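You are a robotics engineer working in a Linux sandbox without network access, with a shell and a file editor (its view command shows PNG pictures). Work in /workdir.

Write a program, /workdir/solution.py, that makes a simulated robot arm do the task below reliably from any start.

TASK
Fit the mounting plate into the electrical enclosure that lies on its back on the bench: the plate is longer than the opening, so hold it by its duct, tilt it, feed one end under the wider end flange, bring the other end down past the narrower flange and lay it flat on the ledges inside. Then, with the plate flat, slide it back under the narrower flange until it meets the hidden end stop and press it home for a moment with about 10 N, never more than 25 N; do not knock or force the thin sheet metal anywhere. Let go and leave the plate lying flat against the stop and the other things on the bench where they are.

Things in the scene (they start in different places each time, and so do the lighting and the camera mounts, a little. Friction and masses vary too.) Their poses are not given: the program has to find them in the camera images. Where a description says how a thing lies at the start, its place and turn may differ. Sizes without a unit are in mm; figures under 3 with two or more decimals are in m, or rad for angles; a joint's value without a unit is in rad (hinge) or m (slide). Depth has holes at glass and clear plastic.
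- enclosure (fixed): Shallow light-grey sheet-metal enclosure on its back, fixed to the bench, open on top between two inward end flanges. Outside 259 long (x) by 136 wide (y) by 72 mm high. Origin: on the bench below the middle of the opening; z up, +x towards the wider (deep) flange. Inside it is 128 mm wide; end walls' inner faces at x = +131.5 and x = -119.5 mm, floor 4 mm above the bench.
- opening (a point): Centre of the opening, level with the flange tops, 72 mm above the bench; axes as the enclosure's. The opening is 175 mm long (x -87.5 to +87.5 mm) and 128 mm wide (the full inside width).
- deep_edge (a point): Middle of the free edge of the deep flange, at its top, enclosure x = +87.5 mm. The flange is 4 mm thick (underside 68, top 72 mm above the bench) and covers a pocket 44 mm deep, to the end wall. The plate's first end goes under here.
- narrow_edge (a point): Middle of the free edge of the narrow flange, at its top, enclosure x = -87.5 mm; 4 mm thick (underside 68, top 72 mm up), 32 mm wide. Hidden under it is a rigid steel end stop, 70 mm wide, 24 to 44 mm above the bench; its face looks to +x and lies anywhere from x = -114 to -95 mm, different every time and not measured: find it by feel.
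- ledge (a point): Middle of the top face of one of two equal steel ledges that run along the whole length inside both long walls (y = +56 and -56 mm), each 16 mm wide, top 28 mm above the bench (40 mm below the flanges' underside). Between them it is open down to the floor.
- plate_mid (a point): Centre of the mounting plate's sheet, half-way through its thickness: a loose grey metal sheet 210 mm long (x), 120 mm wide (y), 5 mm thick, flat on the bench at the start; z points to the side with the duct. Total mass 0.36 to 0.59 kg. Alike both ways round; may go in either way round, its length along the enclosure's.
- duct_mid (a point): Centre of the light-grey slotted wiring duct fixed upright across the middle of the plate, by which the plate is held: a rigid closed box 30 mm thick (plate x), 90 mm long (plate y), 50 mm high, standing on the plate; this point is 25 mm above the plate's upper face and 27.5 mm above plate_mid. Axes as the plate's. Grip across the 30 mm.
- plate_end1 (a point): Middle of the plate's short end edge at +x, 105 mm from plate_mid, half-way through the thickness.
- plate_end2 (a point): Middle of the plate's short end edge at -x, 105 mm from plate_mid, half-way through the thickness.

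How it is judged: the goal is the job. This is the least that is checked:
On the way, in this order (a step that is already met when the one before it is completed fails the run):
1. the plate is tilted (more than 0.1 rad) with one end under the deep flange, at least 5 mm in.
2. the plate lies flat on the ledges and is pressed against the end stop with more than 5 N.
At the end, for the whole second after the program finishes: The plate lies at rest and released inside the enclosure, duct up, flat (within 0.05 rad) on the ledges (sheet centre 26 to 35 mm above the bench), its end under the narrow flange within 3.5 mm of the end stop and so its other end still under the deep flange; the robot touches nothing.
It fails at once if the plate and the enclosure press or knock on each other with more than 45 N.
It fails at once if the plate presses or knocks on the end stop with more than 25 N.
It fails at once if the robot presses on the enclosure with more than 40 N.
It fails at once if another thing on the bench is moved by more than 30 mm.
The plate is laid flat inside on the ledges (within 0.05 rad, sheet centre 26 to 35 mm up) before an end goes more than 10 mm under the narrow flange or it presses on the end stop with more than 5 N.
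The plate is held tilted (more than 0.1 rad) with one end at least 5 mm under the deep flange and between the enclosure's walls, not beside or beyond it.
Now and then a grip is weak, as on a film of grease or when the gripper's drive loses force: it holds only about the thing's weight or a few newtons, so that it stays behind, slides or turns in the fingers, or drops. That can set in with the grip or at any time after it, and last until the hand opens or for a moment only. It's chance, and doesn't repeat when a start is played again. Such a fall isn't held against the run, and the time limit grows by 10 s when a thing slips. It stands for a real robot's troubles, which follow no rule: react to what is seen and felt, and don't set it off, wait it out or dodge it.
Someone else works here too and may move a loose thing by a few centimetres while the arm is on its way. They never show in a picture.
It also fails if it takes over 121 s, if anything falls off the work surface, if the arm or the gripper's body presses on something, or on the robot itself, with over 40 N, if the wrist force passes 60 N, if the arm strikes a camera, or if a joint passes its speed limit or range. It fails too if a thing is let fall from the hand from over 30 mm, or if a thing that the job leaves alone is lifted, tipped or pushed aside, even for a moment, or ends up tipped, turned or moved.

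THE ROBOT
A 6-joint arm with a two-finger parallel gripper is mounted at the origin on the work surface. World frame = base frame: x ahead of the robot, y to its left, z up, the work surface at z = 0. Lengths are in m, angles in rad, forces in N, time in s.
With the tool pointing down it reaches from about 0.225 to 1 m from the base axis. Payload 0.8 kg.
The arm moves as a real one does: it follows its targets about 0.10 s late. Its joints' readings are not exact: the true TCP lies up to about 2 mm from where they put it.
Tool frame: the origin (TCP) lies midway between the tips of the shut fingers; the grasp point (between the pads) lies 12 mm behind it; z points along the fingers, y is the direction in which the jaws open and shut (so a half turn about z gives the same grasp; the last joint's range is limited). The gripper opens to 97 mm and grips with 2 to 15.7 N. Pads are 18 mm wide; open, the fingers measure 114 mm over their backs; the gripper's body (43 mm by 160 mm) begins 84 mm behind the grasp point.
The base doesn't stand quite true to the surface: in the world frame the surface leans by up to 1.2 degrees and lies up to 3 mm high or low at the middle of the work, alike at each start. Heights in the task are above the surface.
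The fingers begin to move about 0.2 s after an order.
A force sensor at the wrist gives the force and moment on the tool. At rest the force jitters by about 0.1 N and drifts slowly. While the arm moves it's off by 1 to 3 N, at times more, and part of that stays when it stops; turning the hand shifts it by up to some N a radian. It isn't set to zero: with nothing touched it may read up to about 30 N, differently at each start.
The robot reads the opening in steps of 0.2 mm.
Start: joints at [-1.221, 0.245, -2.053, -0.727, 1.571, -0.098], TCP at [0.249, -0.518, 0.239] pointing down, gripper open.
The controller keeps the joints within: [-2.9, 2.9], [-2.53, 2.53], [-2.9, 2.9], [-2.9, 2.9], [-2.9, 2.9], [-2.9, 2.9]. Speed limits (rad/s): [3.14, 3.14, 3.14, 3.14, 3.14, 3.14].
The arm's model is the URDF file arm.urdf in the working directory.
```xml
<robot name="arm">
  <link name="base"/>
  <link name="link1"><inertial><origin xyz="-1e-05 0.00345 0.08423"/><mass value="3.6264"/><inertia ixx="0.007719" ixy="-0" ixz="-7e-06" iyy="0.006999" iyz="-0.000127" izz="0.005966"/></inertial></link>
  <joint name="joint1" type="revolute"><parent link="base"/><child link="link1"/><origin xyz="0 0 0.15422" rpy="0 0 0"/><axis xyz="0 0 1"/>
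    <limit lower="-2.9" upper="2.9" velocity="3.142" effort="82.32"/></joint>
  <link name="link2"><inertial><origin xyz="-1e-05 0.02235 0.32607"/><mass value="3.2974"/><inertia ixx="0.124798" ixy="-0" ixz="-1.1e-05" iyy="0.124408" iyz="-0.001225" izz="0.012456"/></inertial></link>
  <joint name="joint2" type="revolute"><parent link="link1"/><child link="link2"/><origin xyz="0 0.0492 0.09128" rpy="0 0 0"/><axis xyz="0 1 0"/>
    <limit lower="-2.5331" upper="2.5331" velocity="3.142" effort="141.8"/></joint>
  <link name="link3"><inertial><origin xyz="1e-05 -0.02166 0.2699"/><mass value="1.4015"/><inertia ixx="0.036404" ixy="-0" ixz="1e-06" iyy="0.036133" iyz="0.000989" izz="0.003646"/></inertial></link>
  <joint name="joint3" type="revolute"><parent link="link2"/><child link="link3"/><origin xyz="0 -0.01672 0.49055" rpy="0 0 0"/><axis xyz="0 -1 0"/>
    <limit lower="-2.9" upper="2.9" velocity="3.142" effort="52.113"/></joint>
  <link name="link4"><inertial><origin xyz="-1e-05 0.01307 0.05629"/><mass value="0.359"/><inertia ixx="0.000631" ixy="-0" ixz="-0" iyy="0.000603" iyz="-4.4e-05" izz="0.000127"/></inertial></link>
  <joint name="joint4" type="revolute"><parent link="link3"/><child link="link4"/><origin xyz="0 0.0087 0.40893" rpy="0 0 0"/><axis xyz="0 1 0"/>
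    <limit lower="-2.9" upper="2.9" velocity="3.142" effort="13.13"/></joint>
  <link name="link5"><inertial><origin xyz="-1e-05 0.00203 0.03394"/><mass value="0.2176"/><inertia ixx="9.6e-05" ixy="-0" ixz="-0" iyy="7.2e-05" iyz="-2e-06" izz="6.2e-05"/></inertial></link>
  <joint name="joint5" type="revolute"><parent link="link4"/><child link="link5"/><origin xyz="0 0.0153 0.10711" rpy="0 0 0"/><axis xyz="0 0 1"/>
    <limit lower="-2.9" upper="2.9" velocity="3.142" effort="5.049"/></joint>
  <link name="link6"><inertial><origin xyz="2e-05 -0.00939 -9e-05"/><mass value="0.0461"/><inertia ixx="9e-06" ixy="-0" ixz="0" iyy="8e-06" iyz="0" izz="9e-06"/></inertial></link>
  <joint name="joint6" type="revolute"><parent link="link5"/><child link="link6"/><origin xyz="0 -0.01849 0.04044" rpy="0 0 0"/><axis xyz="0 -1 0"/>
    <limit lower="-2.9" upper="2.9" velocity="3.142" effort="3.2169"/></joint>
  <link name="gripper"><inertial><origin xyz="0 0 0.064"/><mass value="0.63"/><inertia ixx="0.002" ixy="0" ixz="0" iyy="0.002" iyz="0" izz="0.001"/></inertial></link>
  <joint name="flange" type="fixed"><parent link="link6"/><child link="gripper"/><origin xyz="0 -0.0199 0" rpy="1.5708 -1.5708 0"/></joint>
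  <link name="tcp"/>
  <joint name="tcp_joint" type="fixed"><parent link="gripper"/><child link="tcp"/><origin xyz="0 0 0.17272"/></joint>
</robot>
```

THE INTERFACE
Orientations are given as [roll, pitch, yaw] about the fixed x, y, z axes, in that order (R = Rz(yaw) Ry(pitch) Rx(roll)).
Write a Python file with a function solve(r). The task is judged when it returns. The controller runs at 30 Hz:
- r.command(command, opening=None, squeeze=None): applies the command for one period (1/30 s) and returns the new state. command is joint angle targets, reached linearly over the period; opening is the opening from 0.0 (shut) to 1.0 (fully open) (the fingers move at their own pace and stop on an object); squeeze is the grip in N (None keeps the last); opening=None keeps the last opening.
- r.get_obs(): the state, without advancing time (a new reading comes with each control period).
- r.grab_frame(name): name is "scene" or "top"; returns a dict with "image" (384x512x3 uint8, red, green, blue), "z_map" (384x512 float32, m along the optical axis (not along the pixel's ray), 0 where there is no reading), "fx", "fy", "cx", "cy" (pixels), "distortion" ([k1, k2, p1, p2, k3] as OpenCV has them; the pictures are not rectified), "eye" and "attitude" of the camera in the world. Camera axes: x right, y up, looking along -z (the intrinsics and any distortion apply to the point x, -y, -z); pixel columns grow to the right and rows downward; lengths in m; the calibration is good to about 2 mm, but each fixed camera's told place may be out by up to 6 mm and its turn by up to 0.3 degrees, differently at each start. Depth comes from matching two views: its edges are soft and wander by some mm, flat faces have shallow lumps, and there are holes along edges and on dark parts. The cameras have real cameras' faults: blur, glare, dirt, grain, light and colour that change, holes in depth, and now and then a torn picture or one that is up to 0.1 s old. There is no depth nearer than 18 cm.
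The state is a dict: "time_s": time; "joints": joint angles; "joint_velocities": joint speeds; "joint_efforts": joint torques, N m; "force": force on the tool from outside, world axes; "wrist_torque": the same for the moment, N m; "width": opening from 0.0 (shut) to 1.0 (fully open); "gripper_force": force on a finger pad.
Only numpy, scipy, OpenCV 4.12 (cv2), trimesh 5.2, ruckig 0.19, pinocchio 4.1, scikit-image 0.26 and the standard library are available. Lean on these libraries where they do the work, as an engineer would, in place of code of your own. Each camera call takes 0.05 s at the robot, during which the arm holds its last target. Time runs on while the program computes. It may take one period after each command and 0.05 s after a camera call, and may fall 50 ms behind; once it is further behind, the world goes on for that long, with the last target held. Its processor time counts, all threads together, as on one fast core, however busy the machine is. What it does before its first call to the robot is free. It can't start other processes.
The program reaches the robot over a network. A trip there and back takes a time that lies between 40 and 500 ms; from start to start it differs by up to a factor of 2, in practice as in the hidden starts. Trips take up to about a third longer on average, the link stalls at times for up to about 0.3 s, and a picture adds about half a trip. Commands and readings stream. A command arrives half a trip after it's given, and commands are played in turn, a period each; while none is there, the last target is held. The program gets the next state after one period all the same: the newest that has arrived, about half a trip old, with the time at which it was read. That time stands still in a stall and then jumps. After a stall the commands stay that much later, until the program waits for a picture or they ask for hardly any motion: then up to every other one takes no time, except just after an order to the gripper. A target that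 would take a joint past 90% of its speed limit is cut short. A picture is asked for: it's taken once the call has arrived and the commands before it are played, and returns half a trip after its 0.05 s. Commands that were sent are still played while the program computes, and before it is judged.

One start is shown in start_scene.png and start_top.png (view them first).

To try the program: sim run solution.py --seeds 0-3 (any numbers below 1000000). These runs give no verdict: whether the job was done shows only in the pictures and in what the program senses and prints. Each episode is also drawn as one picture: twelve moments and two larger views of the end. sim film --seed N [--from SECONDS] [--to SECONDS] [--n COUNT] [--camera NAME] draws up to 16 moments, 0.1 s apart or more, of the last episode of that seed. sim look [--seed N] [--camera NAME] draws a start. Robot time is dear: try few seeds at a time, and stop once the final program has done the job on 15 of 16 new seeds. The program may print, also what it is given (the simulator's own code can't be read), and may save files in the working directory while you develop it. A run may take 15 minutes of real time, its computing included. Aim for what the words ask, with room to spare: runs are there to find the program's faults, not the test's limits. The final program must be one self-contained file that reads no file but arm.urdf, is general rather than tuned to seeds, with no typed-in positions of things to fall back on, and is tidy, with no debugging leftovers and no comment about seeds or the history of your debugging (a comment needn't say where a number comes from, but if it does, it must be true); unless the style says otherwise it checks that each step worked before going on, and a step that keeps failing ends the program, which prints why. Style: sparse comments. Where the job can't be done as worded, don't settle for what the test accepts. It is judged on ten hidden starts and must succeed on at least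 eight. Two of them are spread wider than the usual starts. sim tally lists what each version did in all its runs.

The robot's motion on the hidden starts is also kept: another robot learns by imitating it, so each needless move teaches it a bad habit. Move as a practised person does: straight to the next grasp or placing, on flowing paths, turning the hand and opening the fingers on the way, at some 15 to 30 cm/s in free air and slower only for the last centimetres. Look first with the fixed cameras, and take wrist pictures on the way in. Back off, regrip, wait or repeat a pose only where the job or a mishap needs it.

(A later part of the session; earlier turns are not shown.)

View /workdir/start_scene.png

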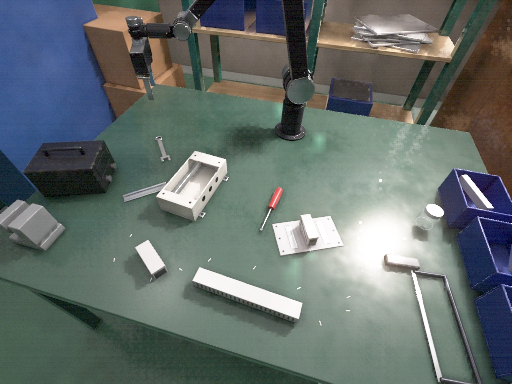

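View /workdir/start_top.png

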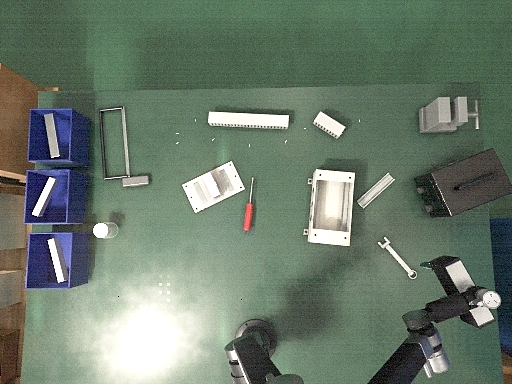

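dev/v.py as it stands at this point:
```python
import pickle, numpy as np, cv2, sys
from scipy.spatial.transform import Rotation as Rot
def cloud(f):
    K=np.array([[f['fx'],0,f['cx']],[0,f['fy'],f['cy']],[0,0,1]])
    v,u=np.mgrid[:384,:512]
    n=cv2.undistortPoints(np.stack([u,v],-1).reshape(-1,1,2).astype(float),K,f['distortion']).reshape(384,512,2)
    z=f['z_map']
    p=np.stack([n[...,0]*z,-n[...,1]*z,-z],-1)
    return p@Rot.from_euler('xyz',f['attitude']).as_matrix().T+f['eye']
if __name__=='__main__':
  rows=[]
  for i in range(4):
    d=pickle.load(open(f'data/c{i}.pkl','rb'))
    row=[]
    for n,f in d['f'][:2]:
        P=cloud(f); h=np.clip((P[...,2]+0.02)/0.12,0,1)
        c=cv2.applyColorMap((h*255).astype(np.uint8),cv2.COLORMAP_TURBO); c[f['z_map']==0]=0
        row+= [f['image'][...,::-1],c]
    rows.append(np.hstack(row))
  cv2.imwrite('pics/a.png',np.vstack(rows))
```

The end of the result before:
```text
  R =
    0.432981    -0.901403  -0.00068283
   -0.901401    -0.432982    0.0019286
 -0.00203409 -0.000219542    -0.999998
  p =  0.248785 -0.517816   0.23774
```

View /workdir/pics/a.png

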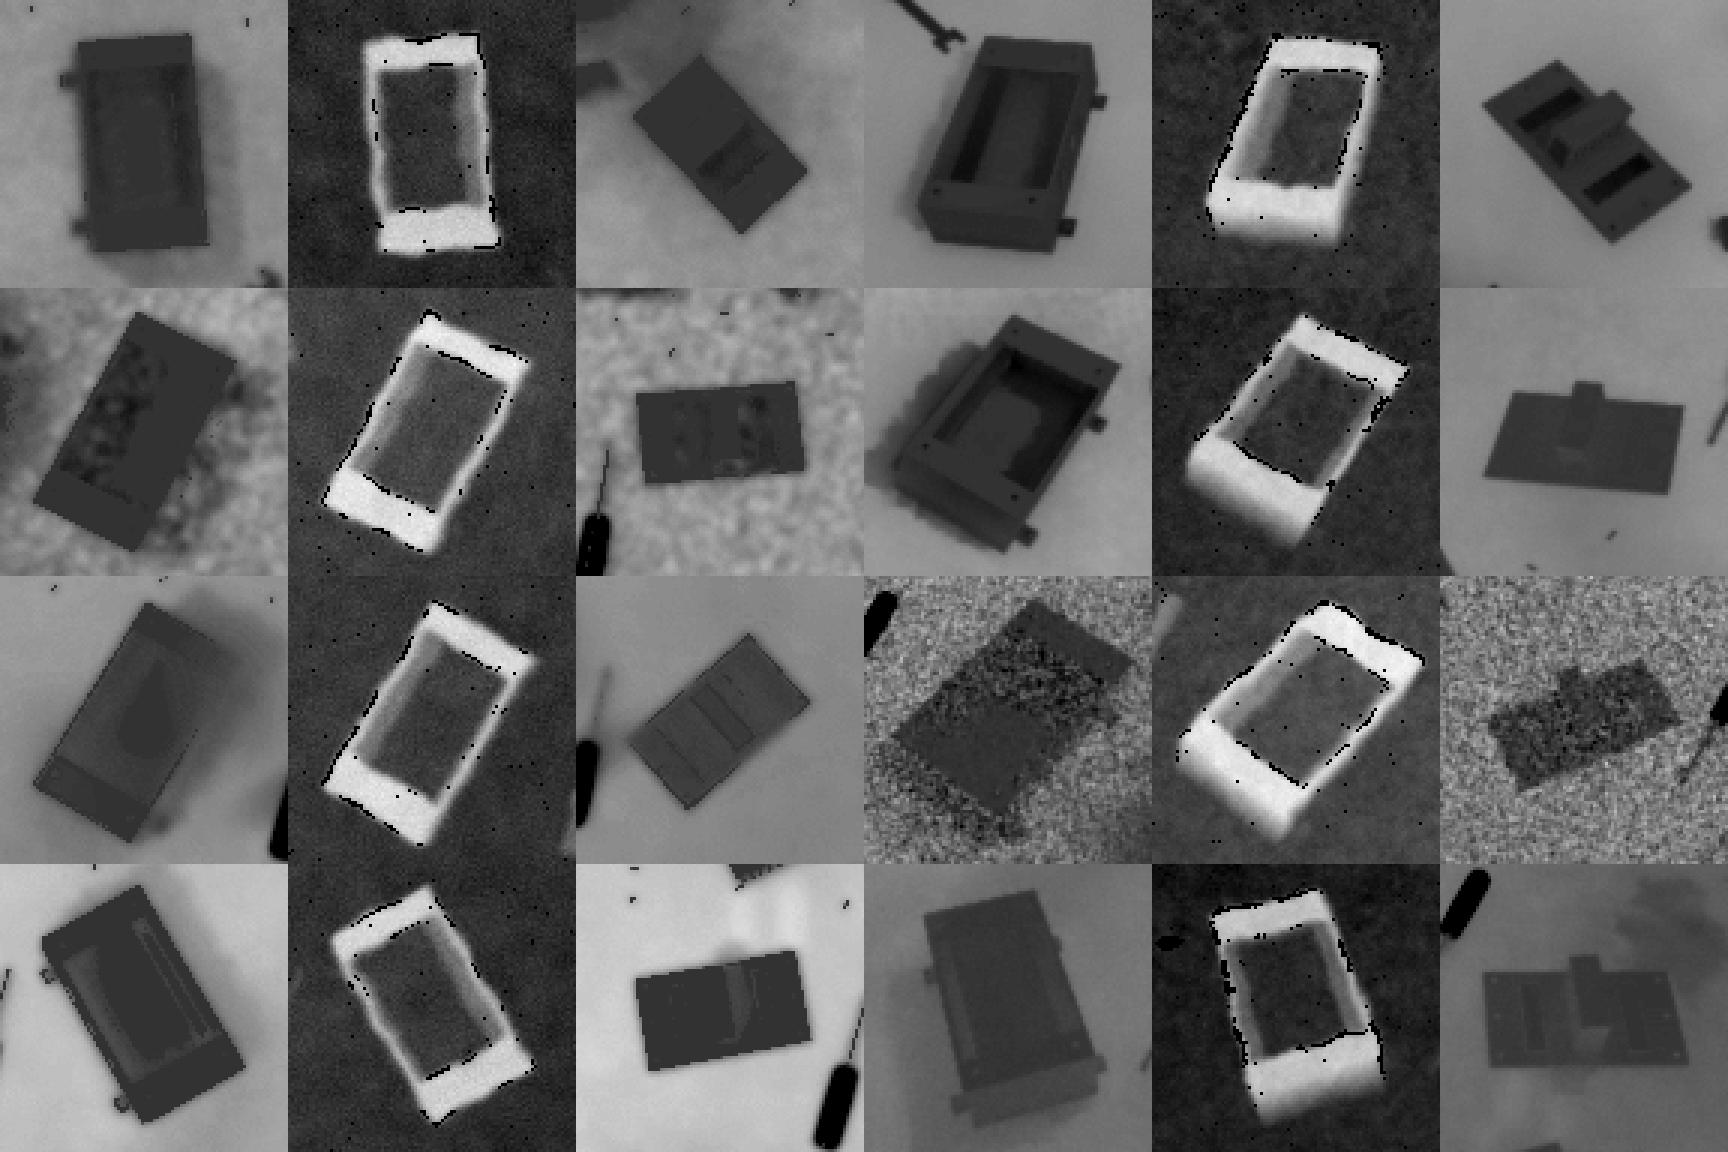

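```bash
cd /workdir; cat > dev/head.py <<'E'
"""Fit the mounting plate into the enclosure and press it against the hidden end stop."""
from collections import deque

import cv2
import numpy as np
import pinocchio as pin
from scipy.interpolate import CubicSpline, PchipInterpolator
from scipy.ndimage import gaussian_filter1d, map_coordinates
from scipy.optimize import least_squares
from scipy.spatial.transform import Rotation

cv2.setNumThreads(1)

# Plate frame: centre of the sheet. Enclosure frame: on the bench below the middle of the opening.
PLATE = np.array([0.105, 0.060, 0.0025])
DUCT = np.array([0.015, 0.045, 0.050])
BOX = np.array([0.1295, 0.068, 0.036])
BOX_CENTRE = np.array([0.006, 0.0, 0.036])
RIM, LEDGE, FLANGE_EDGE, END_WALL = 0.072, 0.028, 0.0875, 0.1315
STOP_NEAR, STOP_FAR = -0.095, -0.114
CELL = 0.005


class Failure(Exception):
    """The job cannot be finished."""


class Mishap(Exception):
    """A step went wrong and may be tried again."""


def pose(p=(0, 0, 0), rotvec=(0, 0, 0)):
    T = np.eye(4)
    T[:3, :3] = pin.exp3(np.asarray(rotvec, float))
    T[:3, 3] = p
    return T


def planar(x, y, yaw, z=0.0):
    return pose((x, y, z), (0, 0, yaw))


def inv(T):
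    return pin.SE3(T).inverse().homogeneous


def apply(T, points):
    return np.asarray(points) @ T[:3, :3].T + T[:3, 3]


def turn(T):
    return pin.log3(np.ascontiguousarray(T[:3, :3]))


def heading(T):
    return np.arctan2(T[1, 0], T[0, 0])


def grid(xs, ys, z):
    return np.array([(x, y, z) for x in xs for y in ys])


def plane_frame(point, normal):
    axis = np.cross([0, 0, 1], normal)
    return pose(point, axis / np.sinc(np.arcsin(np.linalg.norm(axis)) / np.pi))


def fit_plane(points, inliers, tolerances):
    for tolerance in tolerances:
        centre = points[inliers].mean(0)
        normal = np.linalg.eigh(np.cov(points[inliers].T))[1][:, 0]
        inliers = abs((points - centre) @ normal) < tolerance
    return plane_frame(centre, normal * np.sign(normal[2])), inliers


E
cat > dev/vis.py <<'E'
# ---------------------------------------------------------------- vision

class View:
    """One picture with its depth and camera pose."""
    rays = {}

    def __init__(self, name, frame, correction=np.eye(4)):
        self.name, self.depth = name, frame["z_map"]
        rgb = frame["image"].astype(np.float32)
        self.light = rgb.mean(2)
        self.grey = rgb[..., 0] - rgb[..., 1]
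        self.K = np.array([[frame["fx"], 0, frame["cx"]], [0, frame["fy"], frame["cy"]], [0, 0, 1]])
        self.lens = np.asarray(frame["distortion"], float)
        told = pose(frame["eye"], Rotation.from_euler("xyz", frame["attitude"]).as_rotvec())
        self.T = told @ np.diag([1.0, -1, -1, 1]) @ correction
        if name not in View.rays:
            x, y = cv2.initInverseRectificationMap(self.K, self.lens, None, np.eye(3),
                                                   self.depth.shape[::-1], cv2.CV_32FC1)
            View.rays[name] = np.dstack([x, y, np.ones_like(x)])

    def cloud(self, step=1):
        depth = self.depth[::step, ::step]
        return apply(self.T, (View.rays[self.name][::step, ::step] * depth[..., None])[depth > 0])

    def pixels(self, local):
        x, y = local[:, 0] / local[:, 2], local[:, 1] / local[:, 2]
        k1, k2, p1, p2, k3 = self.lens
        r2 = x * x + y * y
        gain = 1 + r2 * (k1 + r2 * (k2 + r2 * k3))
        u = x * gain + 2 * p1 * x * y + p2 * (r2 + 2 * x * x)
        v = y * gain + 2 * p2 * x * y + p1 * (r2 + 2 * y * y)
        return np.stack([u, v], 1) * self.K.diagonal()[:2] + self.K[:2, 2]

    def project(self, points):
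        return self.pixels(apply(inv(self.T), points))

    def probe(self, points):
        """How far behind each point the seen surface lies (nan in a hole), and that surface in camera axes."""
        local = apply(inv(self.T), points)
        depth = map_coordinates(self.depth, self.pixels(local).T[::-1], order=0).astype(float)
        depth[depth == 0] = np.nan
        return depth - local[:, 2], local * (depth / local[:, 2])[:, None]


def outline(view, T, centre, half):
    """Edge samples of a box: point, direction along, direction out, uses colour, doubt in pixels."""
    rows, up = [], np.array([0, 0, half[2]])
    eye = apply(inv(T), view.T[:3, 3])
    for axis, sign in ((0, 1), (0, -1), (1, 1), (1, -1)):
        out, along = sign * np.eye(3)[axis], np.eye(3)[1 - axis]
        middle = centre + out * half[axis]
        top, bottom, ahead = view.project(apply(T, [middle + up, middle - up, middle + up + 0.01 * along]))
        tangent = (ahead - top) / np.linalg.norm(ahead - top)
        side = abs(np.linalg.det([top - bottom, tangent]))
        if (eye - middle) @ out < 0:
            levels = [(1, False, 0.25)]
        elif side > 4:
            levels = [(1, False, 0.35), (-1, True, 0.4)]
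        else:
            levels = [(0, False, 0.25 + 0.4 * side), (-1, True, 0.4)]
        reach = half[1 - axis] - 0.012
        for s in np.linspace(-reach, reach, round(reach / 0.01) + 1):
            rows += [(middle + s * along + k * up, along, out, colour, doubt) for k, colour, doubt in levels]
    return rows


def find_edges(view, T, rows, reach):
    """Search the picture across each model edge, up to `reach` pixels away."""
    point, along, out, colour, doubt = map(np.array, zip(*rows))
    at = view.project(apply(T, point))
    tangent = view.project(apply(T, point + 0.002 * along)) - at
    normal = tangent[:, ::-1] * [1, -1] / np.linalg.norm(tangent, axis=1)[:, None]
    normal *= np.sign(((view.project(apply(T, point + 0.002 * out)) - at) * normal).sum(1))[:, None]
    offsets = np.arange(-reach - 2, reach + 2.01, 0.125)
    taps = (at[:, None, None] + offsets[:, None, None] * normal[:, None, None]
            + np.linspace(-4, 4, 7)[:, None] * tangent[:, None, None])
    taps = np.moveaxis(taps, -1, 0)[::-1]
    strip = np.where(colour[:, None, None], map_coordinates(view.grey, taps, order=1, mode="nearest"),
                     map_coordinates(view.light, taps, order=1, mode="nearest"))
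    fall = -8 * gaussian_filter1d(strip.mean(2), 5, order=1, mode="nearest")[:, 16:-16]
    best, strength = fall.argmax(1), fall.max(1)
    noise = np.median(strip.std(2), axis=1) + 1
    hidden = np.zeros(len(point), bool)
    for shift in (-0.006, 0.006):
        hidden |= view.probe(apply(T, point + shift * out))[0] < -0.03
    hidden &= point[:, 2] > -PLATE[2] - 1e-6
    found = (~hidden & (best > 0) & (best < fall.shape[1] - 1)
             & (strength > np.maximum(np.where(colour, 4, 7), 0.8 * noise)))
    offset = offsets[16:-16][best]
    sigma = np.hypot(doubt, 0.6 * noise / np.maximum(strength, 1))
    return dict(point=point[found], at=(at + offset[:, None] * normal)[found], normal=normal[found],
                sigma=sigma[found], glow=~colour[found],
                agree=(found & ~colour & (abs(offset) < 1)).sum(), visible=(~hidden & ~colour).sum())


class Evidence:
    """What one view shows of one object: its edges in the picture and its top faces in depth."""

    def __init__(self, view, T, rows, faces, reach):
        self.view, self.edges = view, find_edges(view, T, rows, reach)
        gap, seen = view.probe(apply(T, faces))
        near = abs(gap) < 0.008 + 0.003 * reach
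        self.seen, self.level = seen[near], faces[near, 2]
        self.faces_agree, self.faces_visible = (abs(gap) < 0.008).sum(), (gap > -0.02).sum()

    def residuals(self, T, camera, glow):
        e, to_camera = self.edges, inv(camera) @ T
        miss = ((e["at"] - self.view.pixels(apply(to_camera, e["point"]))) * e["normal"]).sum(1)
        height = apply(inv(to_camera), self.seen)[:, 2] - self.level
        return np.r_[(miss - glow * e["glow"]) / e["sigma"], height / 0.005]


PLATE_FACES = np.r_[grid([-0.092, -0.075, -0.04, 0.04, 0.075, 0.092], np.linspace(-0.048, 0.048, 6), PLATE[2]),
                    grid([-0.004, 0.004], np.linspace(-0.034, 0.034, 6), PLATE[2] + DUCT[2])]
BOX_FACES = grid([-0.105, 0.103, 0.12], np.linspace(-0.052, 0.052, 7), RIM)


def see_plate(view, T, reach):
    return Evidence(view, T, outline(view, T, np.zeros(3), PLATE), PLATE_FACES, reach)


def see_box(view, T, reach):
    rows = outline(view, T, BOX_CENTRE, BOX)
    rows += [(np.array([s * FLANGE_EDGE, y, RIM - 0.001]), np.eye(3)[1], -s * np.eye(3)[0], False, 0.5)
             for s in (1, -1) for y in np.linspace(-0.04, 0.04, 5)]
    return Evidence(view, T, rows, BOX_FACES, reach)


def agreement(evidence):
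    """Shares of the visible edge and depth samples that bear a pose out."""
    edges = sum(e.edges["agree"] for e in evidence) / max(sum(e.edges["visible"] for e in evidence), 16)
    faces = sum(e.faces_agree for e in evidence) / max(sum(e.faces_visible for e in evidence), 16)
    return edges, faces


def refine(views, T, see, spread, reaches=(5, 2.5, 1.5)):
    """Fit a pose to the views; `spread` says how far it may move along and about its own axes."""
    spread, x = np.asarray(spread, float), np.zeros(6 + len(views))

    def moved(x):
        return T @ pose(x[:3] * spread[:3], x[3:6] * spread[3:])

    def residuals(x):
        P = moved(x)
        return np.concatenate([x] + [e.residuals(P, e.view.T, 0.25 * g) for e, g in zip(evidence, x[6:])])

    for reach in reaches:
        evidence = [see(v, moved(x), reach) for v in views]
        x = robust_fit(residuals, x, len(x), reach)
    return moved(x), agreement([see(v, moved(x), 2) for v in views])


def robust_fit(residuals, x, priors, scale):
    """Least squares that discounts outliers among all but the leading `priors` residuals."""
    def loss(z):
        rho = np.array([np.log1p(z), 1 / (1 + z), np.zeros_like(z)])
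        rho[:2, :priors] = z[:priors], np.ones(priors)
        return rho
    return least_squares(residuals, x, loss=loss, f_scale=scale, max_nfev=4, ftol=1e-3).x


def match_shape(points, template, count):
    """Best placings (x, y, yaw) of a half-turn symmetric template over points seen from above."""
    if len(points) < 20:
        return []
    size = template.shape[0]
    low = points[:, :2].min(0) - CELL * size / 2
    cells = np.round((points[:, :2] - low) / CELL).astype(int)
    occupied = np.zeros(cells.max(0)[::-1] + size // 2 + 2, np.float32)
    occupied[cells[:, 1], cells[:, 0]] = 1
    yaws = np.arange(0, 180, 5.0)
    scores = np.array([cv2.matchTemplate(occupied, cv2.warpAffine(
        template, cv2.getRotationMatrix2D((size // 2,) * 2, -yaw, 1), (size, size)), cv2.TM_CCORR) for yaw in yaws])
    best, placings = scores.max(0), []
    while len(placings) < count and best.max() > 0.3:
        row, col = np.unravel_index(best.argmax(), best.shape)
        xy = low + CELL * (np.array([col, row]) + size // 2)
        placings.append((*xy, np.radians(yaws[scores[:, row, col].argmax()])))
        cv2.circle(best, (int(col), int(row)), 10, 0, -1)
    return placings


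def make_template(cells, inside, outside):
    x, y = np.abs(np.meshgrid(*[CELL * np.arange(-cells, cells + 1)] * 2))
    inside, outside = inside(x, y), outside(x, y)
    return (inside / inside.sum() - outside / outside.sum()).astype(np.float32)


DUCT_SHAPE = make_template(15, lambda x, y: (x < 0.016) & (y < 0.046),
                           lambda x, y: (x < 0.036) & (y < 0.066) & ((x > 0.022) | (y > 0.052)))
RIM_SHAPE = make_template(34, lambda x, y: (x < 0.131) & (y < 0.071) & ((x > 0.088) | (y > 0.059)),
                          lambda x, y: (x < 0.146) & (y < 0.086)
                          & ((x > 0.137) | (y > 0.077) | (x < 0.077) & (y < 0.052)))
ON_BENCH = (0.01, 0.01, 0.003, 0.01, 0.01, 0.1)
ANY_WAY = (0.01, 0.01, 0.01, 0.1, 0.1, 0.1)


def within_reach(points):
    radius = np.hypot(points[:, 0], points[:, 1])
    return points[(radius > 0.15) & (radius < 1.0) & (points[:, 2] > -0.04) & (points[:, 2] < 0.2)]


def plate_candidates(views, points, face, spread, count):
    """Plate poses with the sheet's upper face in the xy plane of `face`."""
    local = apply(inv(face), points)
    return [refine(views, face @ planar(*placing, -PLATE[2]), see_plate, spread, (5, 2.5))
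            for placing in match_shape(local[abs(local[:, 2] - DUCT[2]) < 0.007], DUCT_SHAPE, count)]


def flange_cover(views, T):
    """Positive if the flange at +x reaches further in than the one at -x."""
    strip, total = grid(np.linspace(0.089, 0.098, 4), np.linspace(-0.045, 0.045, 20), RIM), 0.0
    other = strip * [-1, 1, 1] + [2 * BOX_CENTRE[0], 0, 0]
    for view in views:
        for sign, points in ((1, strip), (-1, other)):
            gap = view.probe(apply(T, points))[0]
            total += sign * np.where(np.isnan(gap), 0.5, gap < 0.015).mean()
    return total / len(views)


class Scene:
    """The bench, the enclosure and the plate, with both cameras brought into agreement."""

    def __init__(self, views):
        samples, planes = [], []
        for view in views:
            points = within_reach(view.cloud(5))
            points = points[points[:, 0] > 0.15]
            plane, on = fit_plane(points, abs(points[:, 2]) < 0.025, (0.012, 0.007, 0.005, 0.005))
            samples.append(apply(inv(view.T), points[on][::on.sum() // 250 + 1]))
            planes.append(plane)
        normal = sum(p[:3, 2] for p in planes)
        self.bench = plane_frame(np.mean([p[:3, 3] for p in planes], 0), normal / np.linalg.norm(normal))
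        told = [view.T for view in views]
        for view, plane in zip(views, planes):
            foot = plane[:3, 3] - self.bench[:3, 2] * apply(inv(self.bench), plane[:3, 3])[2]
            view.T = plane_frame(foot, self.bench[:3, 2]) @ inv(plane) @ view.T
        self.find_things(views, np.concatenate([within_reach(v.cloud()) for v in views]))
        self.adjust(views, told, samples)
        self.corrections = {view.name: inv(T) @ view.T for view, T in zip(views, told)}
        self.views = views
        self.box_score = agreement([see_box(v, self.box, 2) for v in views])
        self.plate_score = agreement([see_plate(v, self.plate, 2) for v in views])

    def find_things(self, views, points):
        local = apply(inv(self.bench), points)
        rims = match_shape(local[abs(local[:, 2] - RIM) < 0.012], RIM_SHAPE, 1)
        if not rims:
            raise Mishap("the enclosure is not in sight")
        offset = pose((-BOX_CENTRE[0], 0, 0))
        ways = [refine(views, self.bench @ planar(*rims[0]) @ planar(0, 0, yaw) @ offset, see_box, ON_BENCH, (4, 2.5))[0]
                for yaw in (0, np.pi)]
        self.cover = [flange_cover(views, T) for T in ways]
        self.box = ways[np.argmax(self.cover)]
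        clear = np.any(abs(apply(inv(self.box), points) - BOX_CENTRE)[:, :2] > BOX[:2] + 0.012, axis=1)
        plates = plate_candidates(views, points[clear], self.bench @ pose((0, 0, 2 * PLATE[2])), ON_BENCH, 3)
        if not plates:
            raise Mishap("the plate is not in sight")
        self.plate = max(plates, key=lambda found: sum(found[1]))[0]

    def adjust(self, views, told, samples):
        """Fit cameras, bench, enclosure and plate together; the told camera poses are the prior."""
        bench, spread = self.bench, np.array([0.003] * 3 + [0.0025] * 3)
        box, plate = (inv(bench) @ T for T in (self.box, self.plate))
        x = np.concatenate([np.r_[D[:3, 3], turn(D)] / spread for D in (inv(T) @ v.T for v, T in zip(views, told))]
                           + [np.zeros(11)])

        def unpack(x):
            cameras = [T @ pose(*(c * spread).reshape(2, 3)) for T, c in zip(told, x[:12].reshape(2, 6))]
            b, e, p = 0.003 * x[14:].reshape(3, 3)
            B = bench @ pose((0, 0, b[2]), (b[0], b[1], 0))
            return (cameras, B, B @ planar(*(e + [box[0, 3], box[1, 3], heading(box)])),
                    B @ planar(*(p + [plate[0, 3], plate[1, 3], heading(plate)]), PLATE[2]))

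        def residuals(x):
            cameras, B, E, P = unpack(x)
            parts = [x[:14]]
            for camera, glow, on_bench, (of_box, of_plate) in zip(cameras, 0.25 * x[12:14], samples, evidence):
                parts += [apply(inv(B) @ camera, on_bench)[:, 2] / 0.005,
                          of_box.residuals(E, camera, glow), of_plate.residuals(P, camera, glow)]
            return np.concatenate(parts)

        for reach in (4, 2.5, 1.5):
            evidence = [(see_box(v, self.box, reach), see_plate(v, self.plate, reach)) for v in views]
            x = robust_fit(residuals, x, 14, reach)
            cameras, self.bench, self.box, self.plate = unpack(x)
            for view, camera in zip(views, cameras):
                view.T = camera
        self.x = x


E
cat > dev/tv.py <<'E'
import pickle,time,sys,glob
exec(open('dev/head.py').read()+open('dev/vis.py').read())
np.set_printoptions(precision=2,suppress=True,linewidth=170)
def draw(v,T,kind,S=5):
    e=(see_box if kind=='b' else see_plate)(v,T,2)
    c=np.round(v.project(T[:3,3][None])[0]).astype(int)-50
    im=cv2.warpAffine(v.light,np.float32([[S,0,-S*c[0]],[0,S,-S*c[1]]]),(100*S,100*S),flags=cv2.INTER_CUBIC)
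    im=cv2.cvtColor(np.clip(im,0,255).astype(np.uint8),cv2.COLOR_GRAY2BGR)
    cen,h=(BOX_CENTRE,BOX) if kind=='b' else (0,PLATE)
    for z in (1,-1):
        P=v.project(apply(T,cen+h*np.array([[1,1,z],[1,-1,z],[-1,-1,z],[-1,1,z]])))
        cv2.polylines(im,[np.round((P-c)*S).astype(np.int32)],True,(255,0,0) if z>0 else (0,200,200),1)
    if kind=='b':
        P=v.project(apply(T,[[.0875,.06,RIM],[.0875,-.06,RIM]]));cv2.polylines(im,[np.round((P-c)*S).astype(np.int32)],True,(255,0,255),1)
    for a,g in zip(e.edges['at'],e.edges['glow']): cv2.circle(im,tuple(int(k) for k in np.round((a-c)*S)),2,(0,0,255) if g else (0,200,0),-1)
    return im
if __name__=='__main__':
  rows=[]
  for fn in sorted(glob.glob('data/c*.pkl')):
    d=pickle.load(open(fn,'rb'))
    for k in range(3):
        t=time.process_time()
        vs=[View(n,f) for n,f in d['f'][2*k:2*k+2]]
        s=Scene(vs)
        t=time.process_time()-t
        f=lambda T:np.r_[T[:3,3]*1e3,np.degrees(heading(T))]
        print(fn,'%.2f'%t,f(s.box),f(s.plate),np.array(s.cover),np.r_[s.box_score,s.plate_score],s.bench[:2,2]*1e3)
        if k==0:
            print('   x',s.x[:14])
            for v in vs:
                sp=(.02,.02,.0001,.0001,.0001,.1)
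                print('   ',v.name,f(inv(s.box)@refine([v],s.box,see_box,sp)[0]),f(inv(s.plate)@refine([v],s.plate,see_plate,sp)[0]),f(inv(s.plate)@refine([v],s.plate,see_plate,ANY_WAY)[0]))
    rows.append(np.hstack([draw(v,T,kk) for v in vs for T,kk in((s.box,'b'),(s.plate,'p'))]))
  cv2.imwrite('pics/a.png',np.vstack(rows))
E
OMP_NUM_THREADS=1 python dev/tv.py
```

View /workdir/pics/a.png

```text
data/c0.pkl 0.55 [ 558.93 -253.29   -1.5  -174.93] [559.34 246.04   4.21  44.68] [-0.9   0.88] [0.72 0.98 1.   0.98] [-4.13 -6.41]
   x [-0.38  0.   -0.33  0.21 -0.51 -0.28 -0.37  0.19  0.28  0.09 -0.17  0.27  0.85  0.04]
    top [ 0.18  0.69 -0.01  0.03] [ 0.62  0.32 -0.01 -0.07] [ 0.9   0.4  -0.71 -0.05]
    scene [-0.15 -1.49 -0.   -0.07] [-0.49 -0.33  0.    0.05] [-0.38 -0.47  0.25  0.22]
data/c0.pkl 0.42 [ 559.11 -253.29   -1.6  -174.87] [559.25 246.03   4.19  44.67] [-0.93  0.92] [0.72 1.   1.   0.95] [-6.4  -6.58]
data/c0.pkl 0.41 [ 559.11 -253.16   -1.44 -174.88] [559.13 246.02   4.17  44.64] [-0.84  0.84] [0.72 0.98 1.   1.  ] [-5.97 -6.22]
data/c1.pkl 0.41 [495.87 263.59   2.55 154.1 ] [ 623.86 -181.44    0.38   95.8 ] [ 0.61 -0.35] [0.8  0.98 1.   0.99] [ -3.64 -11.56]
   x [ 0.2   1.24  1.32 -1.17 -0.78  0.19 -0.01 -0.08 -1.82  0.31 -0.79  0.55  0.47  0.82]
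    top [-0.05  0.31 -0.    0.13] [ 0.07 -0.02  0.    0.01] [ 0.15 -0.02  0.01 -0.06]
    scene [ 0.09 -0.38  0.   -0.04] [-0.24  0.24 -0.    0.03] [-0.21  0.43 -0.32  0.24]
data/c1.pkl 0.42 [495.98 263.48   2.75 154.14] [ 623.82 -181.46    0.36   95.79] [ 0.53 -0.39] [0.81 1.   1.   0.99] [ -3.68 -12.05]
data/c1.pkl 0.41 [496.02 263.66   2.55 154.11] [ 623.8  -181.32    0.56   95.8 ] [ 0.59 -0.23] [0.8 1.  1.  1. ] [ -3.93 -11.23]
data/c2.pkl 0.40 [557.34 173.95   5.03 149.24] [ 516.69 -178.83    3.62  130.68] [ 0.81 -0.77] [0.72 1.   0.98 0.97] [ -2.93 -10.75]
   x [ 0.62  0.79 -1.04 -0.66 -0.34 -0.12  0.4   1.38  0.1  -0.76 -0.23  0.7   0.34  0.07]
    top [ 0.12 -0.39 -0.   -0.03] [-0.33 -0.02 -0.01 -0.06] [-0.42 -0.02 -0.92 -0.05]
    scene [-0.25 -0.1   0.    0.01] [ 0.3  -0.44  0.01  0.02] [ 0.19 -0.59  0.38 -0.07]
data/c2.pkl 0.41 [557.13 173.9    5.3  149.25] [ 516.77 -178.87    3.81  130.63] [ 0.83 -0.77] [0.76 1.   0.98 0.99] [ -1.26 -11.17]
data/c2.pkl 0.40 [557.26 173.96   5.17 149.23] [ 516.68 -178.85    3.48  130.66] [ 0.82 -0.8 ] [0.74 1.   0.98 1.  ] [ -3.32 -11.49]
data/c3.pkl 0.40 [ 542.73 -163.04   -3.14 -151.87] [578.75 185.23   3.66  99.7 ] [-0.83  0.8 ] [0.85 1.   0.98 1.  ] [ -4.22 -11.92]
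   x [ 0.86 -0.48  1.15  0.09  0.79  0.25  0.96 -1.04 -0.53  0.41  0.44 -0.08  0.37  0.5 ]
    top [-0.11 -0.56 -0.01  0.01] [-0.34  0.13  0.   -0.04] [-0.27  0.14  0.27 -0.15]
    scene [ 0.29  0.09 -0.01  0.03] [ 0.56 -0.23  0.   -0.04] [ 0.47 -0.21 -0.03 -0.42]
data/c3.pkl 0.39 [ 542.74 -162.96   -3.04 -151.89] [578.77 185.28   3.67  99.69] [-0.88  0.84] [0.85 1.   0.98 1.  ] [ -3.36 -11.74]
data/c3.pkl 0.39 [ 542.66 -163.02   -2.77 -151.88] [578.72 185.19   4.    99.72] [-0.85  0.83] [0.84 0.98 0.98 0.99] [ -2.68 -11.97]
```

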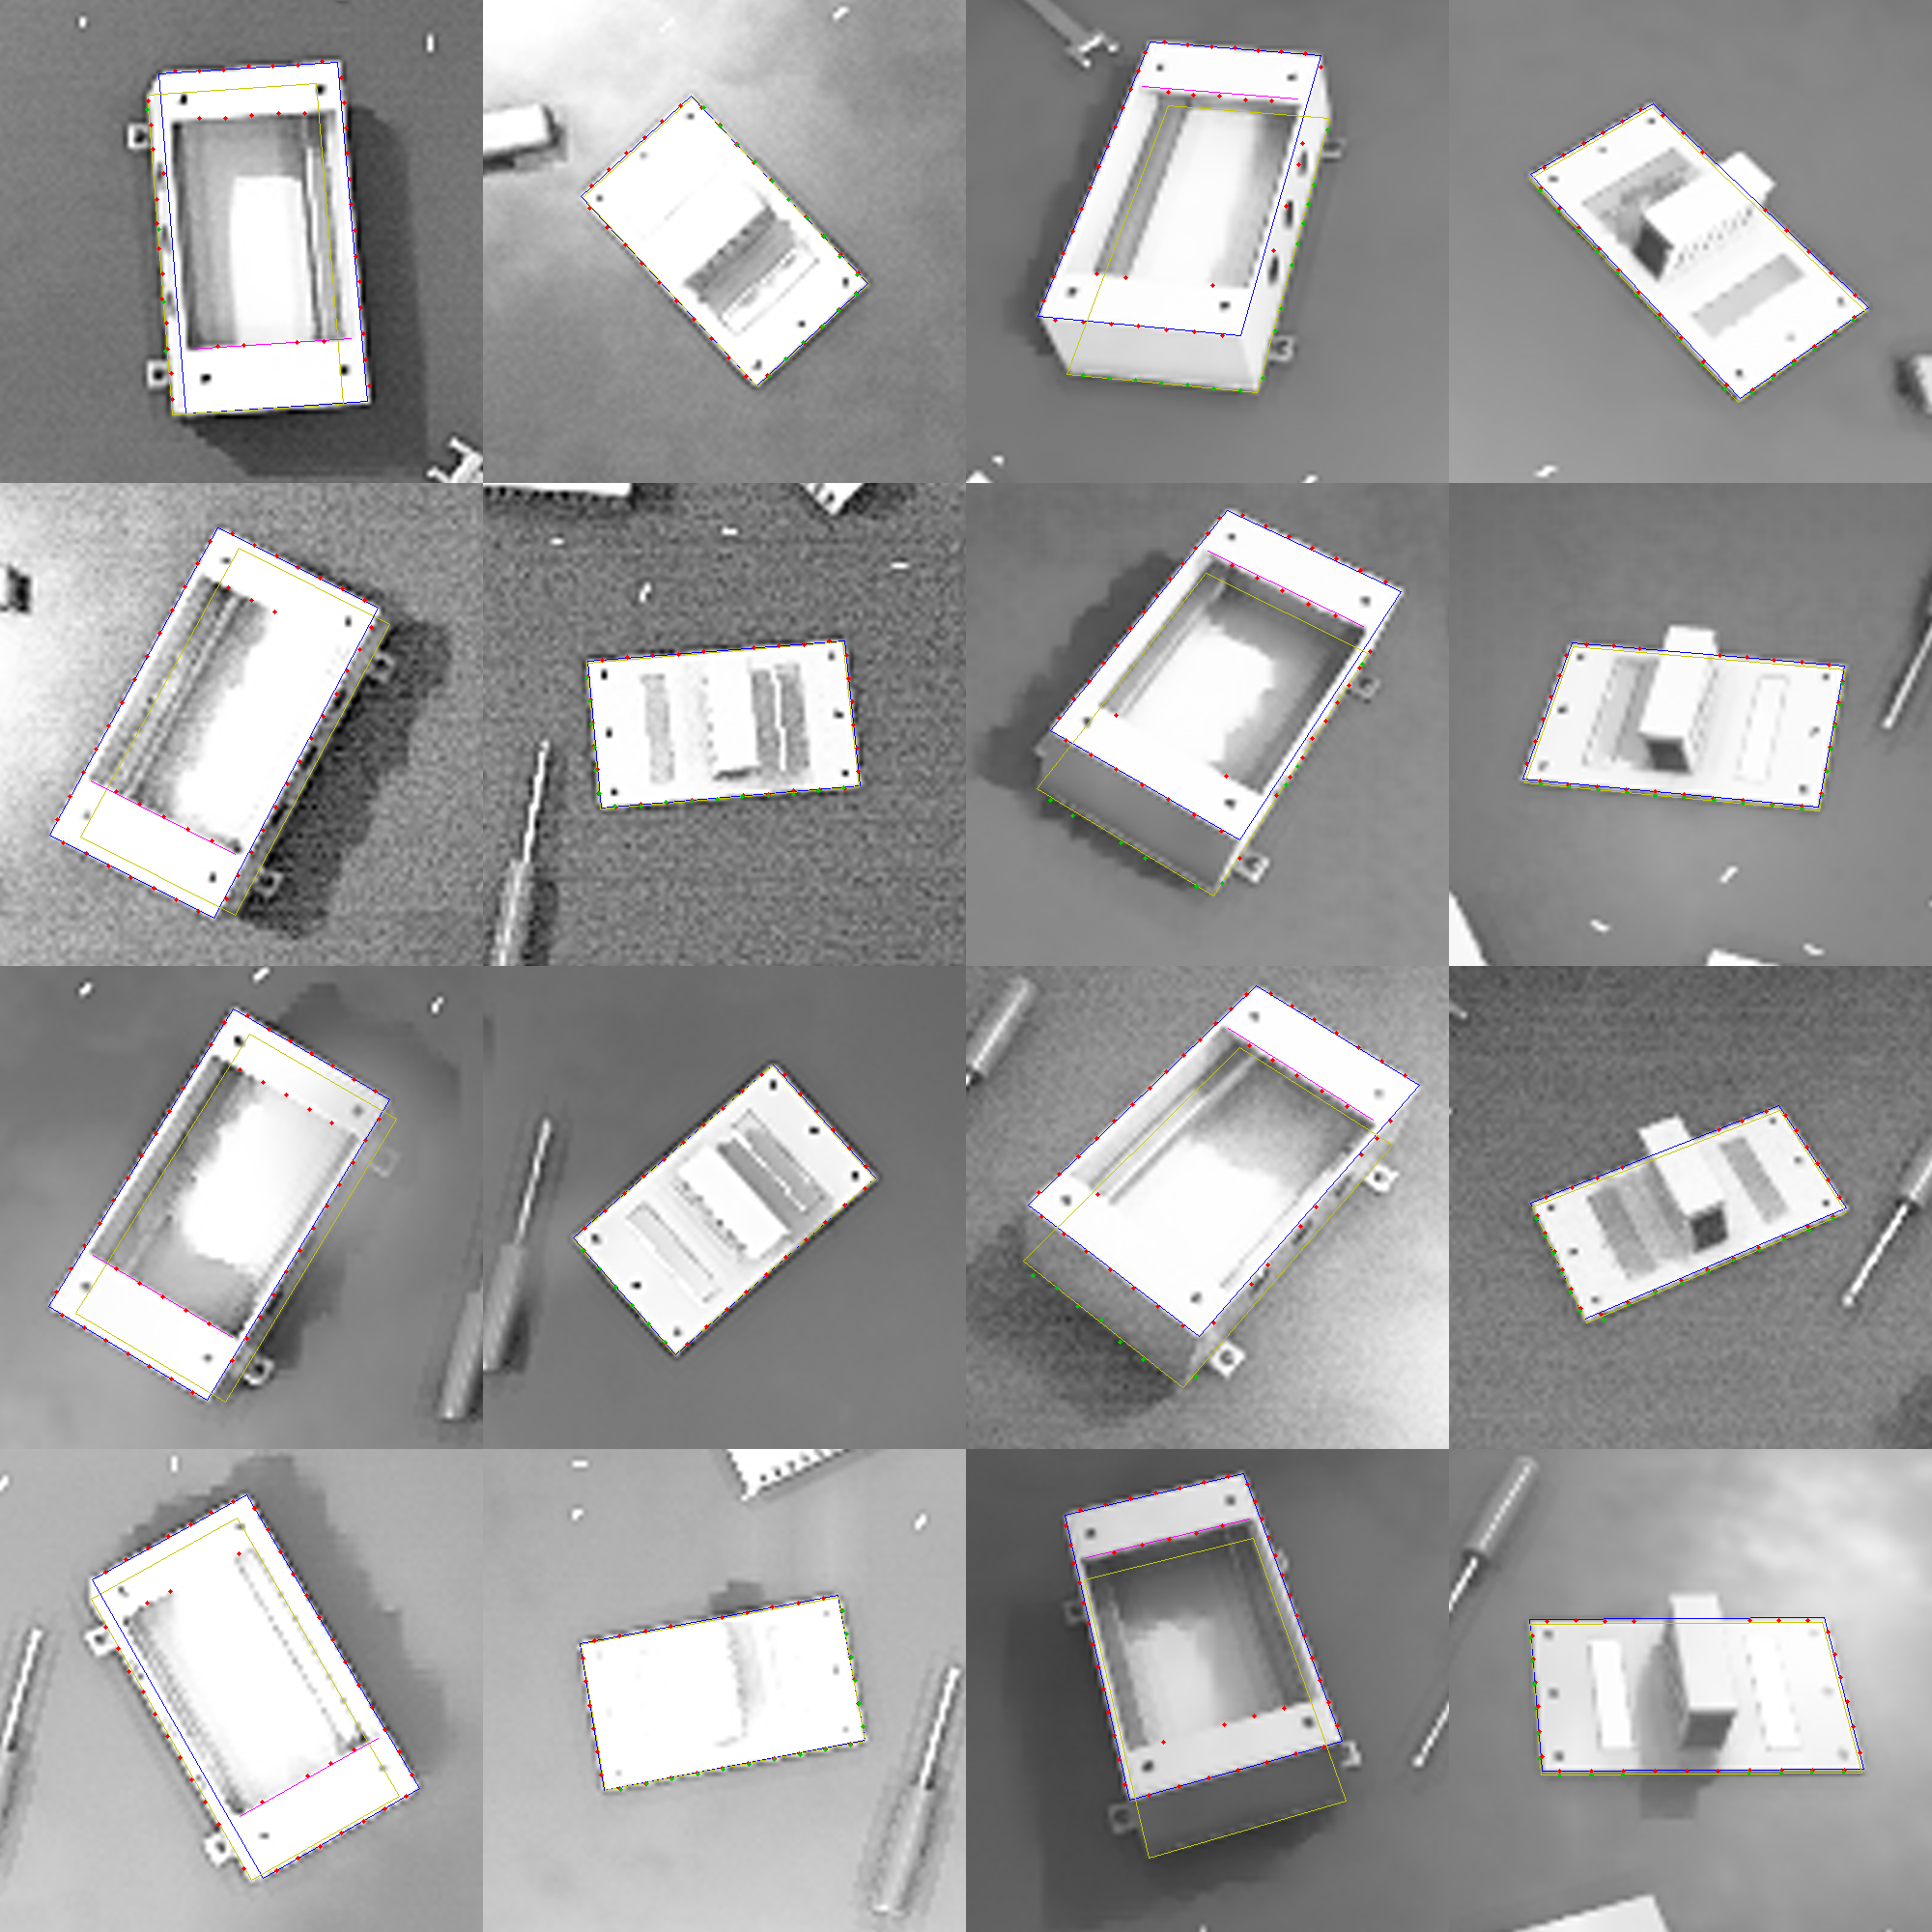

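```bash
cd /workdir; cat > dev/arm.py <<'E'
# ---------------------------------------------------------------- motion

PERIOD = 1 / 30
DUCT_WIDTH = 2 * DUCT[0] / 0.097
SQUEEZE = 15.7


def plan(poses, speeds, spin=1.1, blend=0.4):
    """A flowing path through poses, one sample per period; each leg has its own speed."""
    start = poses[0][:3, :3]
    knots = np.array([np.r_[T[:3, 3], pin.log3(T[:3, :3] @ start.T)] for T in poses])
    legs = np.diff(knots, axis=0)
    times = np.r_[0, np.cumsum(np.maximum(np.maximum(np.linalg.norm(legs[:, :3], axis=1) / speeds,
                                                     np.linalg.norm(legs[:, 3:], axis=1) / spin), PERIOD))]
    samples = PchipInterpolator(times, knots)(np.linspace(0, times[-1], round(times[-1] / PERIOD) + 1))
    window = np.hanning(round(blend / PERIOD) + 2)[1:-1]
    samples = np.pad(samples, ((len(window) - 1,) * 2, (0, 0)), "edge")
    samples = np.array([np.convolve(c, window / window.sum(), "valid") for c in samples.T]).T
    return [pose(s[:3], s[3:]) @ pose(rotvec=pin.log3(start.copy())) for s in samples[1:]]


class Arm:
    """Streams hand poses to the robot and keeps its latest readings."""

    def __init__(self, robot):
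        self.robot = robot
        self.model = pin.buildModelFromUrdf("arm.urdf")
        self.data, self.tcp = self.model.createData(), self.model.getFrameId("tcp")
        self.state = robot.get_obs()
        self.q = np.array(self.state["joints"], float)
        self.T = self.forward(self.q)
        self.readings = deque([self.state], maxlen=30)
        self.opening, self.squeeze, self.stale = 1.0, SQUEEZE, 0

    def forward(self, q):
        pin.framesForwardKinematics(self.model, self.data, np.asarray(q, float))
        return self.data.oMf[self.tcp].homogeneous.copy()

    def inverse(self, T, q, rounds=3):
        for _ in range(rounds):
            error = pin.log6(inv(self.forward(q)) @ T).vector
            J = pin.computeFrameJacobian(self.model, self.data, q, self.tcp)
            q = q + np.clip(J.T @ np.linalg.solve(J @ J.T + 1e-6 * np.eye(6), error), -0.4, 0.4)
        return q

    def step(self, T=None):
        if T is not None:
            q = self.inverse(T, self.q)
            if abs(q).max() > 2.88 or abs(q - self.q).max() > 2.7 * PERIOD:
                raise Failure("the path leaves the arm's range")
            self.q, self.T = q, T
        state = self.robot.command(self.q, opening=self.opening, squeeze=self.squeeze)
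        self.stale = 0 if state["time_s"] > self.state["time_s"] else self.stale + 1
        if not self.stale:
            self.readings.append(state)
        self.state = state

    def recent(self, key, count=3):
        return np.mean([s[key] for s in list(self.readings)[-count:]], 0)

    def wait(self, seconds):
        for _ in range(round(seconds / PERIOD)):
            self.step()

    def follow(self, path, check=None):
        """Play a path; if `check` raises a Mishap, brake along the path first."""
        for i, T in enumerate(path):
            self.step(T)
            try:
                check and check()
            except Mishap:
                for share in (0.75, 0.5, 0.25):
                    self.step(between(self.T, path[min(i + 1, len(path) - 1)] @ inv(T) @ self.T, share))
                raise


def between(A, B, share):
    return pin.SE3.Interpolate(pin.SE3(A), pin.SE3(B), share).homogeneous


E
cat > dev/job0.py <<'E'
import pickle,os
np.set_printoptions(precision=2,suppress=True,linewidth=170)
def fmt(T): return np.r_[T[:3,3]*1e3,turn(T)*1e3]
def solve(r):
    arm=Arm(r); log=[]; frames=[]; phase=['']
    step0=arm.step
    def step(T=None):
        step0(T); log.append((phase[0],arm.T.copy(),arm.forward(arm.state['joints']),arm.state))
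    arm.step=step
    def look(corr=None):
        out=[]
        for n in ('scene','top'):
            f=r.grab_frame(n); frames.append((phase[0],n,f,arm.T.copy())); out.append(View(n,f,corr[n]) if corr else View(n,f))
        return out
    s=Scene(look()); E=s.box
    try:
        run(arm,s,E,look,phase)
    finally:
        pickle.dump(dict(log=log,frames=frames,E=E),open('/workdir/data/r_%d.pkl'%round(E[0,3]*1e3),'wb'))
def run(arm,s,E,look,phase):
    print(fmt(E))
    grip=pose((0,0,PLATE[2]+.010))@pose(rotvec=(np.pi,0,0))@planar(0,0,np.pi/2)
    P=min((s.plate,s.plate@planar(0,0,np.pi)),key=lambda P:abs(turn(inv(arm.T)@P@grip)[2]))
    H=P@grip; up=lambda d:pose(E[:3,2]*d)
    phase[0]='approach'; arm.opening=.8
    arm.follow(plan([arm.T,up(.07)@H],[.27],blend=.6))
    vs=look(s.corrections)
    for v in vs:
        P2,sc=refine([v],P,see_plate,ON_BENCH); print('pre',v.name,fmt(inv(P)@P2),sc)
    pts=np.concatenate([within_reach(v.cloud()) for v in vs]); pts=pts[np.linalg.norm(pts-P[:3,3],axis=1)<.15]
    P2,sc=plate_candidates(vs,pts,s.bench@pose((0,0,.005)),ON_BENCH,1)[0]
    if P2[:3,0]@P[:3,0]<0: P2=P2@planar(0,0,np.pi)
    print('pre',fmt(inv(P)@P2),sc); P=P2; H=P@grip
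    phase[0]='down'; arm.follow(plan([arm.T,up(.05)@H,H],[.12,.12]))
    phase[0]='close'; arm.opening=0; arm.wait(1.6)
    if P[:3,0]@E[:3,0]<0: P=P@planar(0,0,np.pi)
    G=inv(P)@H
    side=(inv(E)@P)[:3,3]; side=side*.2/abs(side[1])
    L=E@pose((side[0],side[1],.1))
    phase[0]='lift'; arm.follow(plan([H,up(.05)@H,L@G],[.15,.22]))
    phase[0]='look'; vs=look(s.corrections)
    for vv in ([vs[0]],[vs[1]],vs):
        L2,sc=refine(vv,L,see_plate,(.006,.006,.006,.03,.03,.03)); print('held',fmt(inv(L)@L2),sc)
    nose=pose((PLATE[0],0,0)); G=inv(L2@nose)@arm.T
    W=lambda x,z,t:E@pose((x,0,z),(0,t,0))
    phase[0]='insert'
    arm.follow([T@G for T in plan([L2@nose,W(.06,.098,.3),W(.078,.058,.3),W(.102,.042,.28),W(.1256,.036,.25),W(.1256,.036,.12),W(.122,.0345,0)],[.2,.08,.07,.05,.03,.03],spin=.4)])
    phase[0]='rest'; arm.wait(1)
    f0=arm.recent('force',10); F=lambda:E[:3,:3].T@(arm.recent('force')-f0)
    phase[0]='land'
    for i in range(120):
        arm.step(up(-.003*PERIOD)@arm.T)
        if F()[2]>3: break
    phase[0]='rest2'; arm.wait(1)
    phase[0]='slide';f0=arm.recent('force',10)
    for i in range(500):
        arm.step(pose(-E[:3,0]*.002*PERIOD)@arm.T)
        if F()[0]>9: break
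    phase[0]='press'; arm.wait(1.5)
    phase[0]='open'; arm.opening=.6; arm.wait(1.)
    phase[0]='out'; arm.follow(plan([arm.T,up(.12)@arm.T],[.2])); look(s.corrections)
E
cat > dev/plot.py <<'E'
import pickle,sys,numpy as np
np.set_printoptions(precision=2,suppress=True,linewidth=200,formatter={'float':'{:7.2f}'.format})
d=pickle.load(open(sys.argv[1],'rb')); E=d['E']; R=E[:3,:3]; n=int(sys.argv[2]); f0=d['log'][0][3]['force'];t0=d['log'][0][3]['wrist_torque']
for i,(ph,T,M,s) in enumerate(d['log']):
    if i%n==0 and (len(sys.argv)<4 or ph in sys.argv[3:]): print('%-8s %4d %6.2f'%(ph,i,s['time_s']),R.T@(T[:3,3]-E[:3,3])*1e3,R.T@(M[:3,3]-E[:3,3])*1e3,R.T@(s['force']-f0),R.T@(s['wrist_torque']-t0),'%.1f %.1f'%(s['width']*97,s['gripper_force']))
E
cat dev/head.py dev/vis.py dev/arm.py dev/job0.py > dev/t0.py; sim run dev/t0.py --seeds 0-1; ls data pics
```

```text
seed 0: ran (28.74 s, 0.47 s of it while the program computed)
  peaks (forces smoothed over 0.04 s; joint_speed as a share of its limit): {'wrist_N': 23.73, 'joint_speed': 0.4}
  printed:
    [ 557.1   174.06    5.2     0.99  -15.21 2604.66]
    pre scene [-0.27  1.02  1.03  1.95 -1.03  1.3 ] (np.float64(1.0), np.float64(0.9791666666666666))
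    pre top [ 0.07 -0.33  0.82  1.02  0.07  2.  ] (np.float64(0.96), np.float64(0.9473684210526315))
    pre [-0.12 -0.03  0.3   1.41 -0.38  0.41] (np.float64(1.0), np.float64(0.9850746268656716))
    held [-2.06 -0.64  1.66  8.39  6.57 -1.29] (np.float64(0.9615384615384616), np.float64(0.9736842105263158))
    held [-0.38 -0.64  2.11 -1.17  4.46  0.34] (np.float64(1.0), np.float64(0.875))
    held [-1.07 -0.63  0.99  7.39 10.81 -0.04] (np.float64(0.98), np.float64(0.9433962264150944))
seed 1: ran (39.04 s, 0.47 s of it while the program computed)
  peaks (forces smoothed over 0.04 s; joint_speed as a share of its limit): {'wrist_N': 18.36, 'joint_speed': 0.46}
  printed:
    [  542.69  -162.99    -2.71     7.86    14.72 -2650.79]
    pre scene [ 0.47 -0.26  0.09 -5.43 -5.1  -2.18] (np.float64(0.9333333333333333), np.float64(0.9791666666666666))
    pre top [-0.35  0.09 -0.12 -1.58 -1.21 -0.1 ] (np.float64(1.0), np.float64(1.0))
    pre [ 0.09 -0.17 -0.03 -8.29 -5.34 -1.86] (np.float64(0.9591836734693877), np.float64(0.9859154929577465))
    held [ -1.29  -3.79   0.75 -13.52   6.67  18.29] (np.float64(1.0), np.float64(1.0))
    held [ 0.8  -1.72 -0.26 -6.07 -1.95 -0.82] (np.float64(0.9545454545454546), np.float64(0.9))
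    held [ -0.36  -2.39   0.46 -24.14   4.1    3.21] (np.float64(0.9387755102040817), np.float64(0.9629629629629629))
seed 0 drawn, picture: /workdir/pics/film_6_0.png
seed 1 drawn, picture: /workdir/pics/film_6_1.png
2 run
data:
c0.pkl
c1.pkl
c2.pkl
c3.pkl
r_543.pkl
r_557.pkl

pics:
a.png
film_6_0.png
film_6_1.png
```

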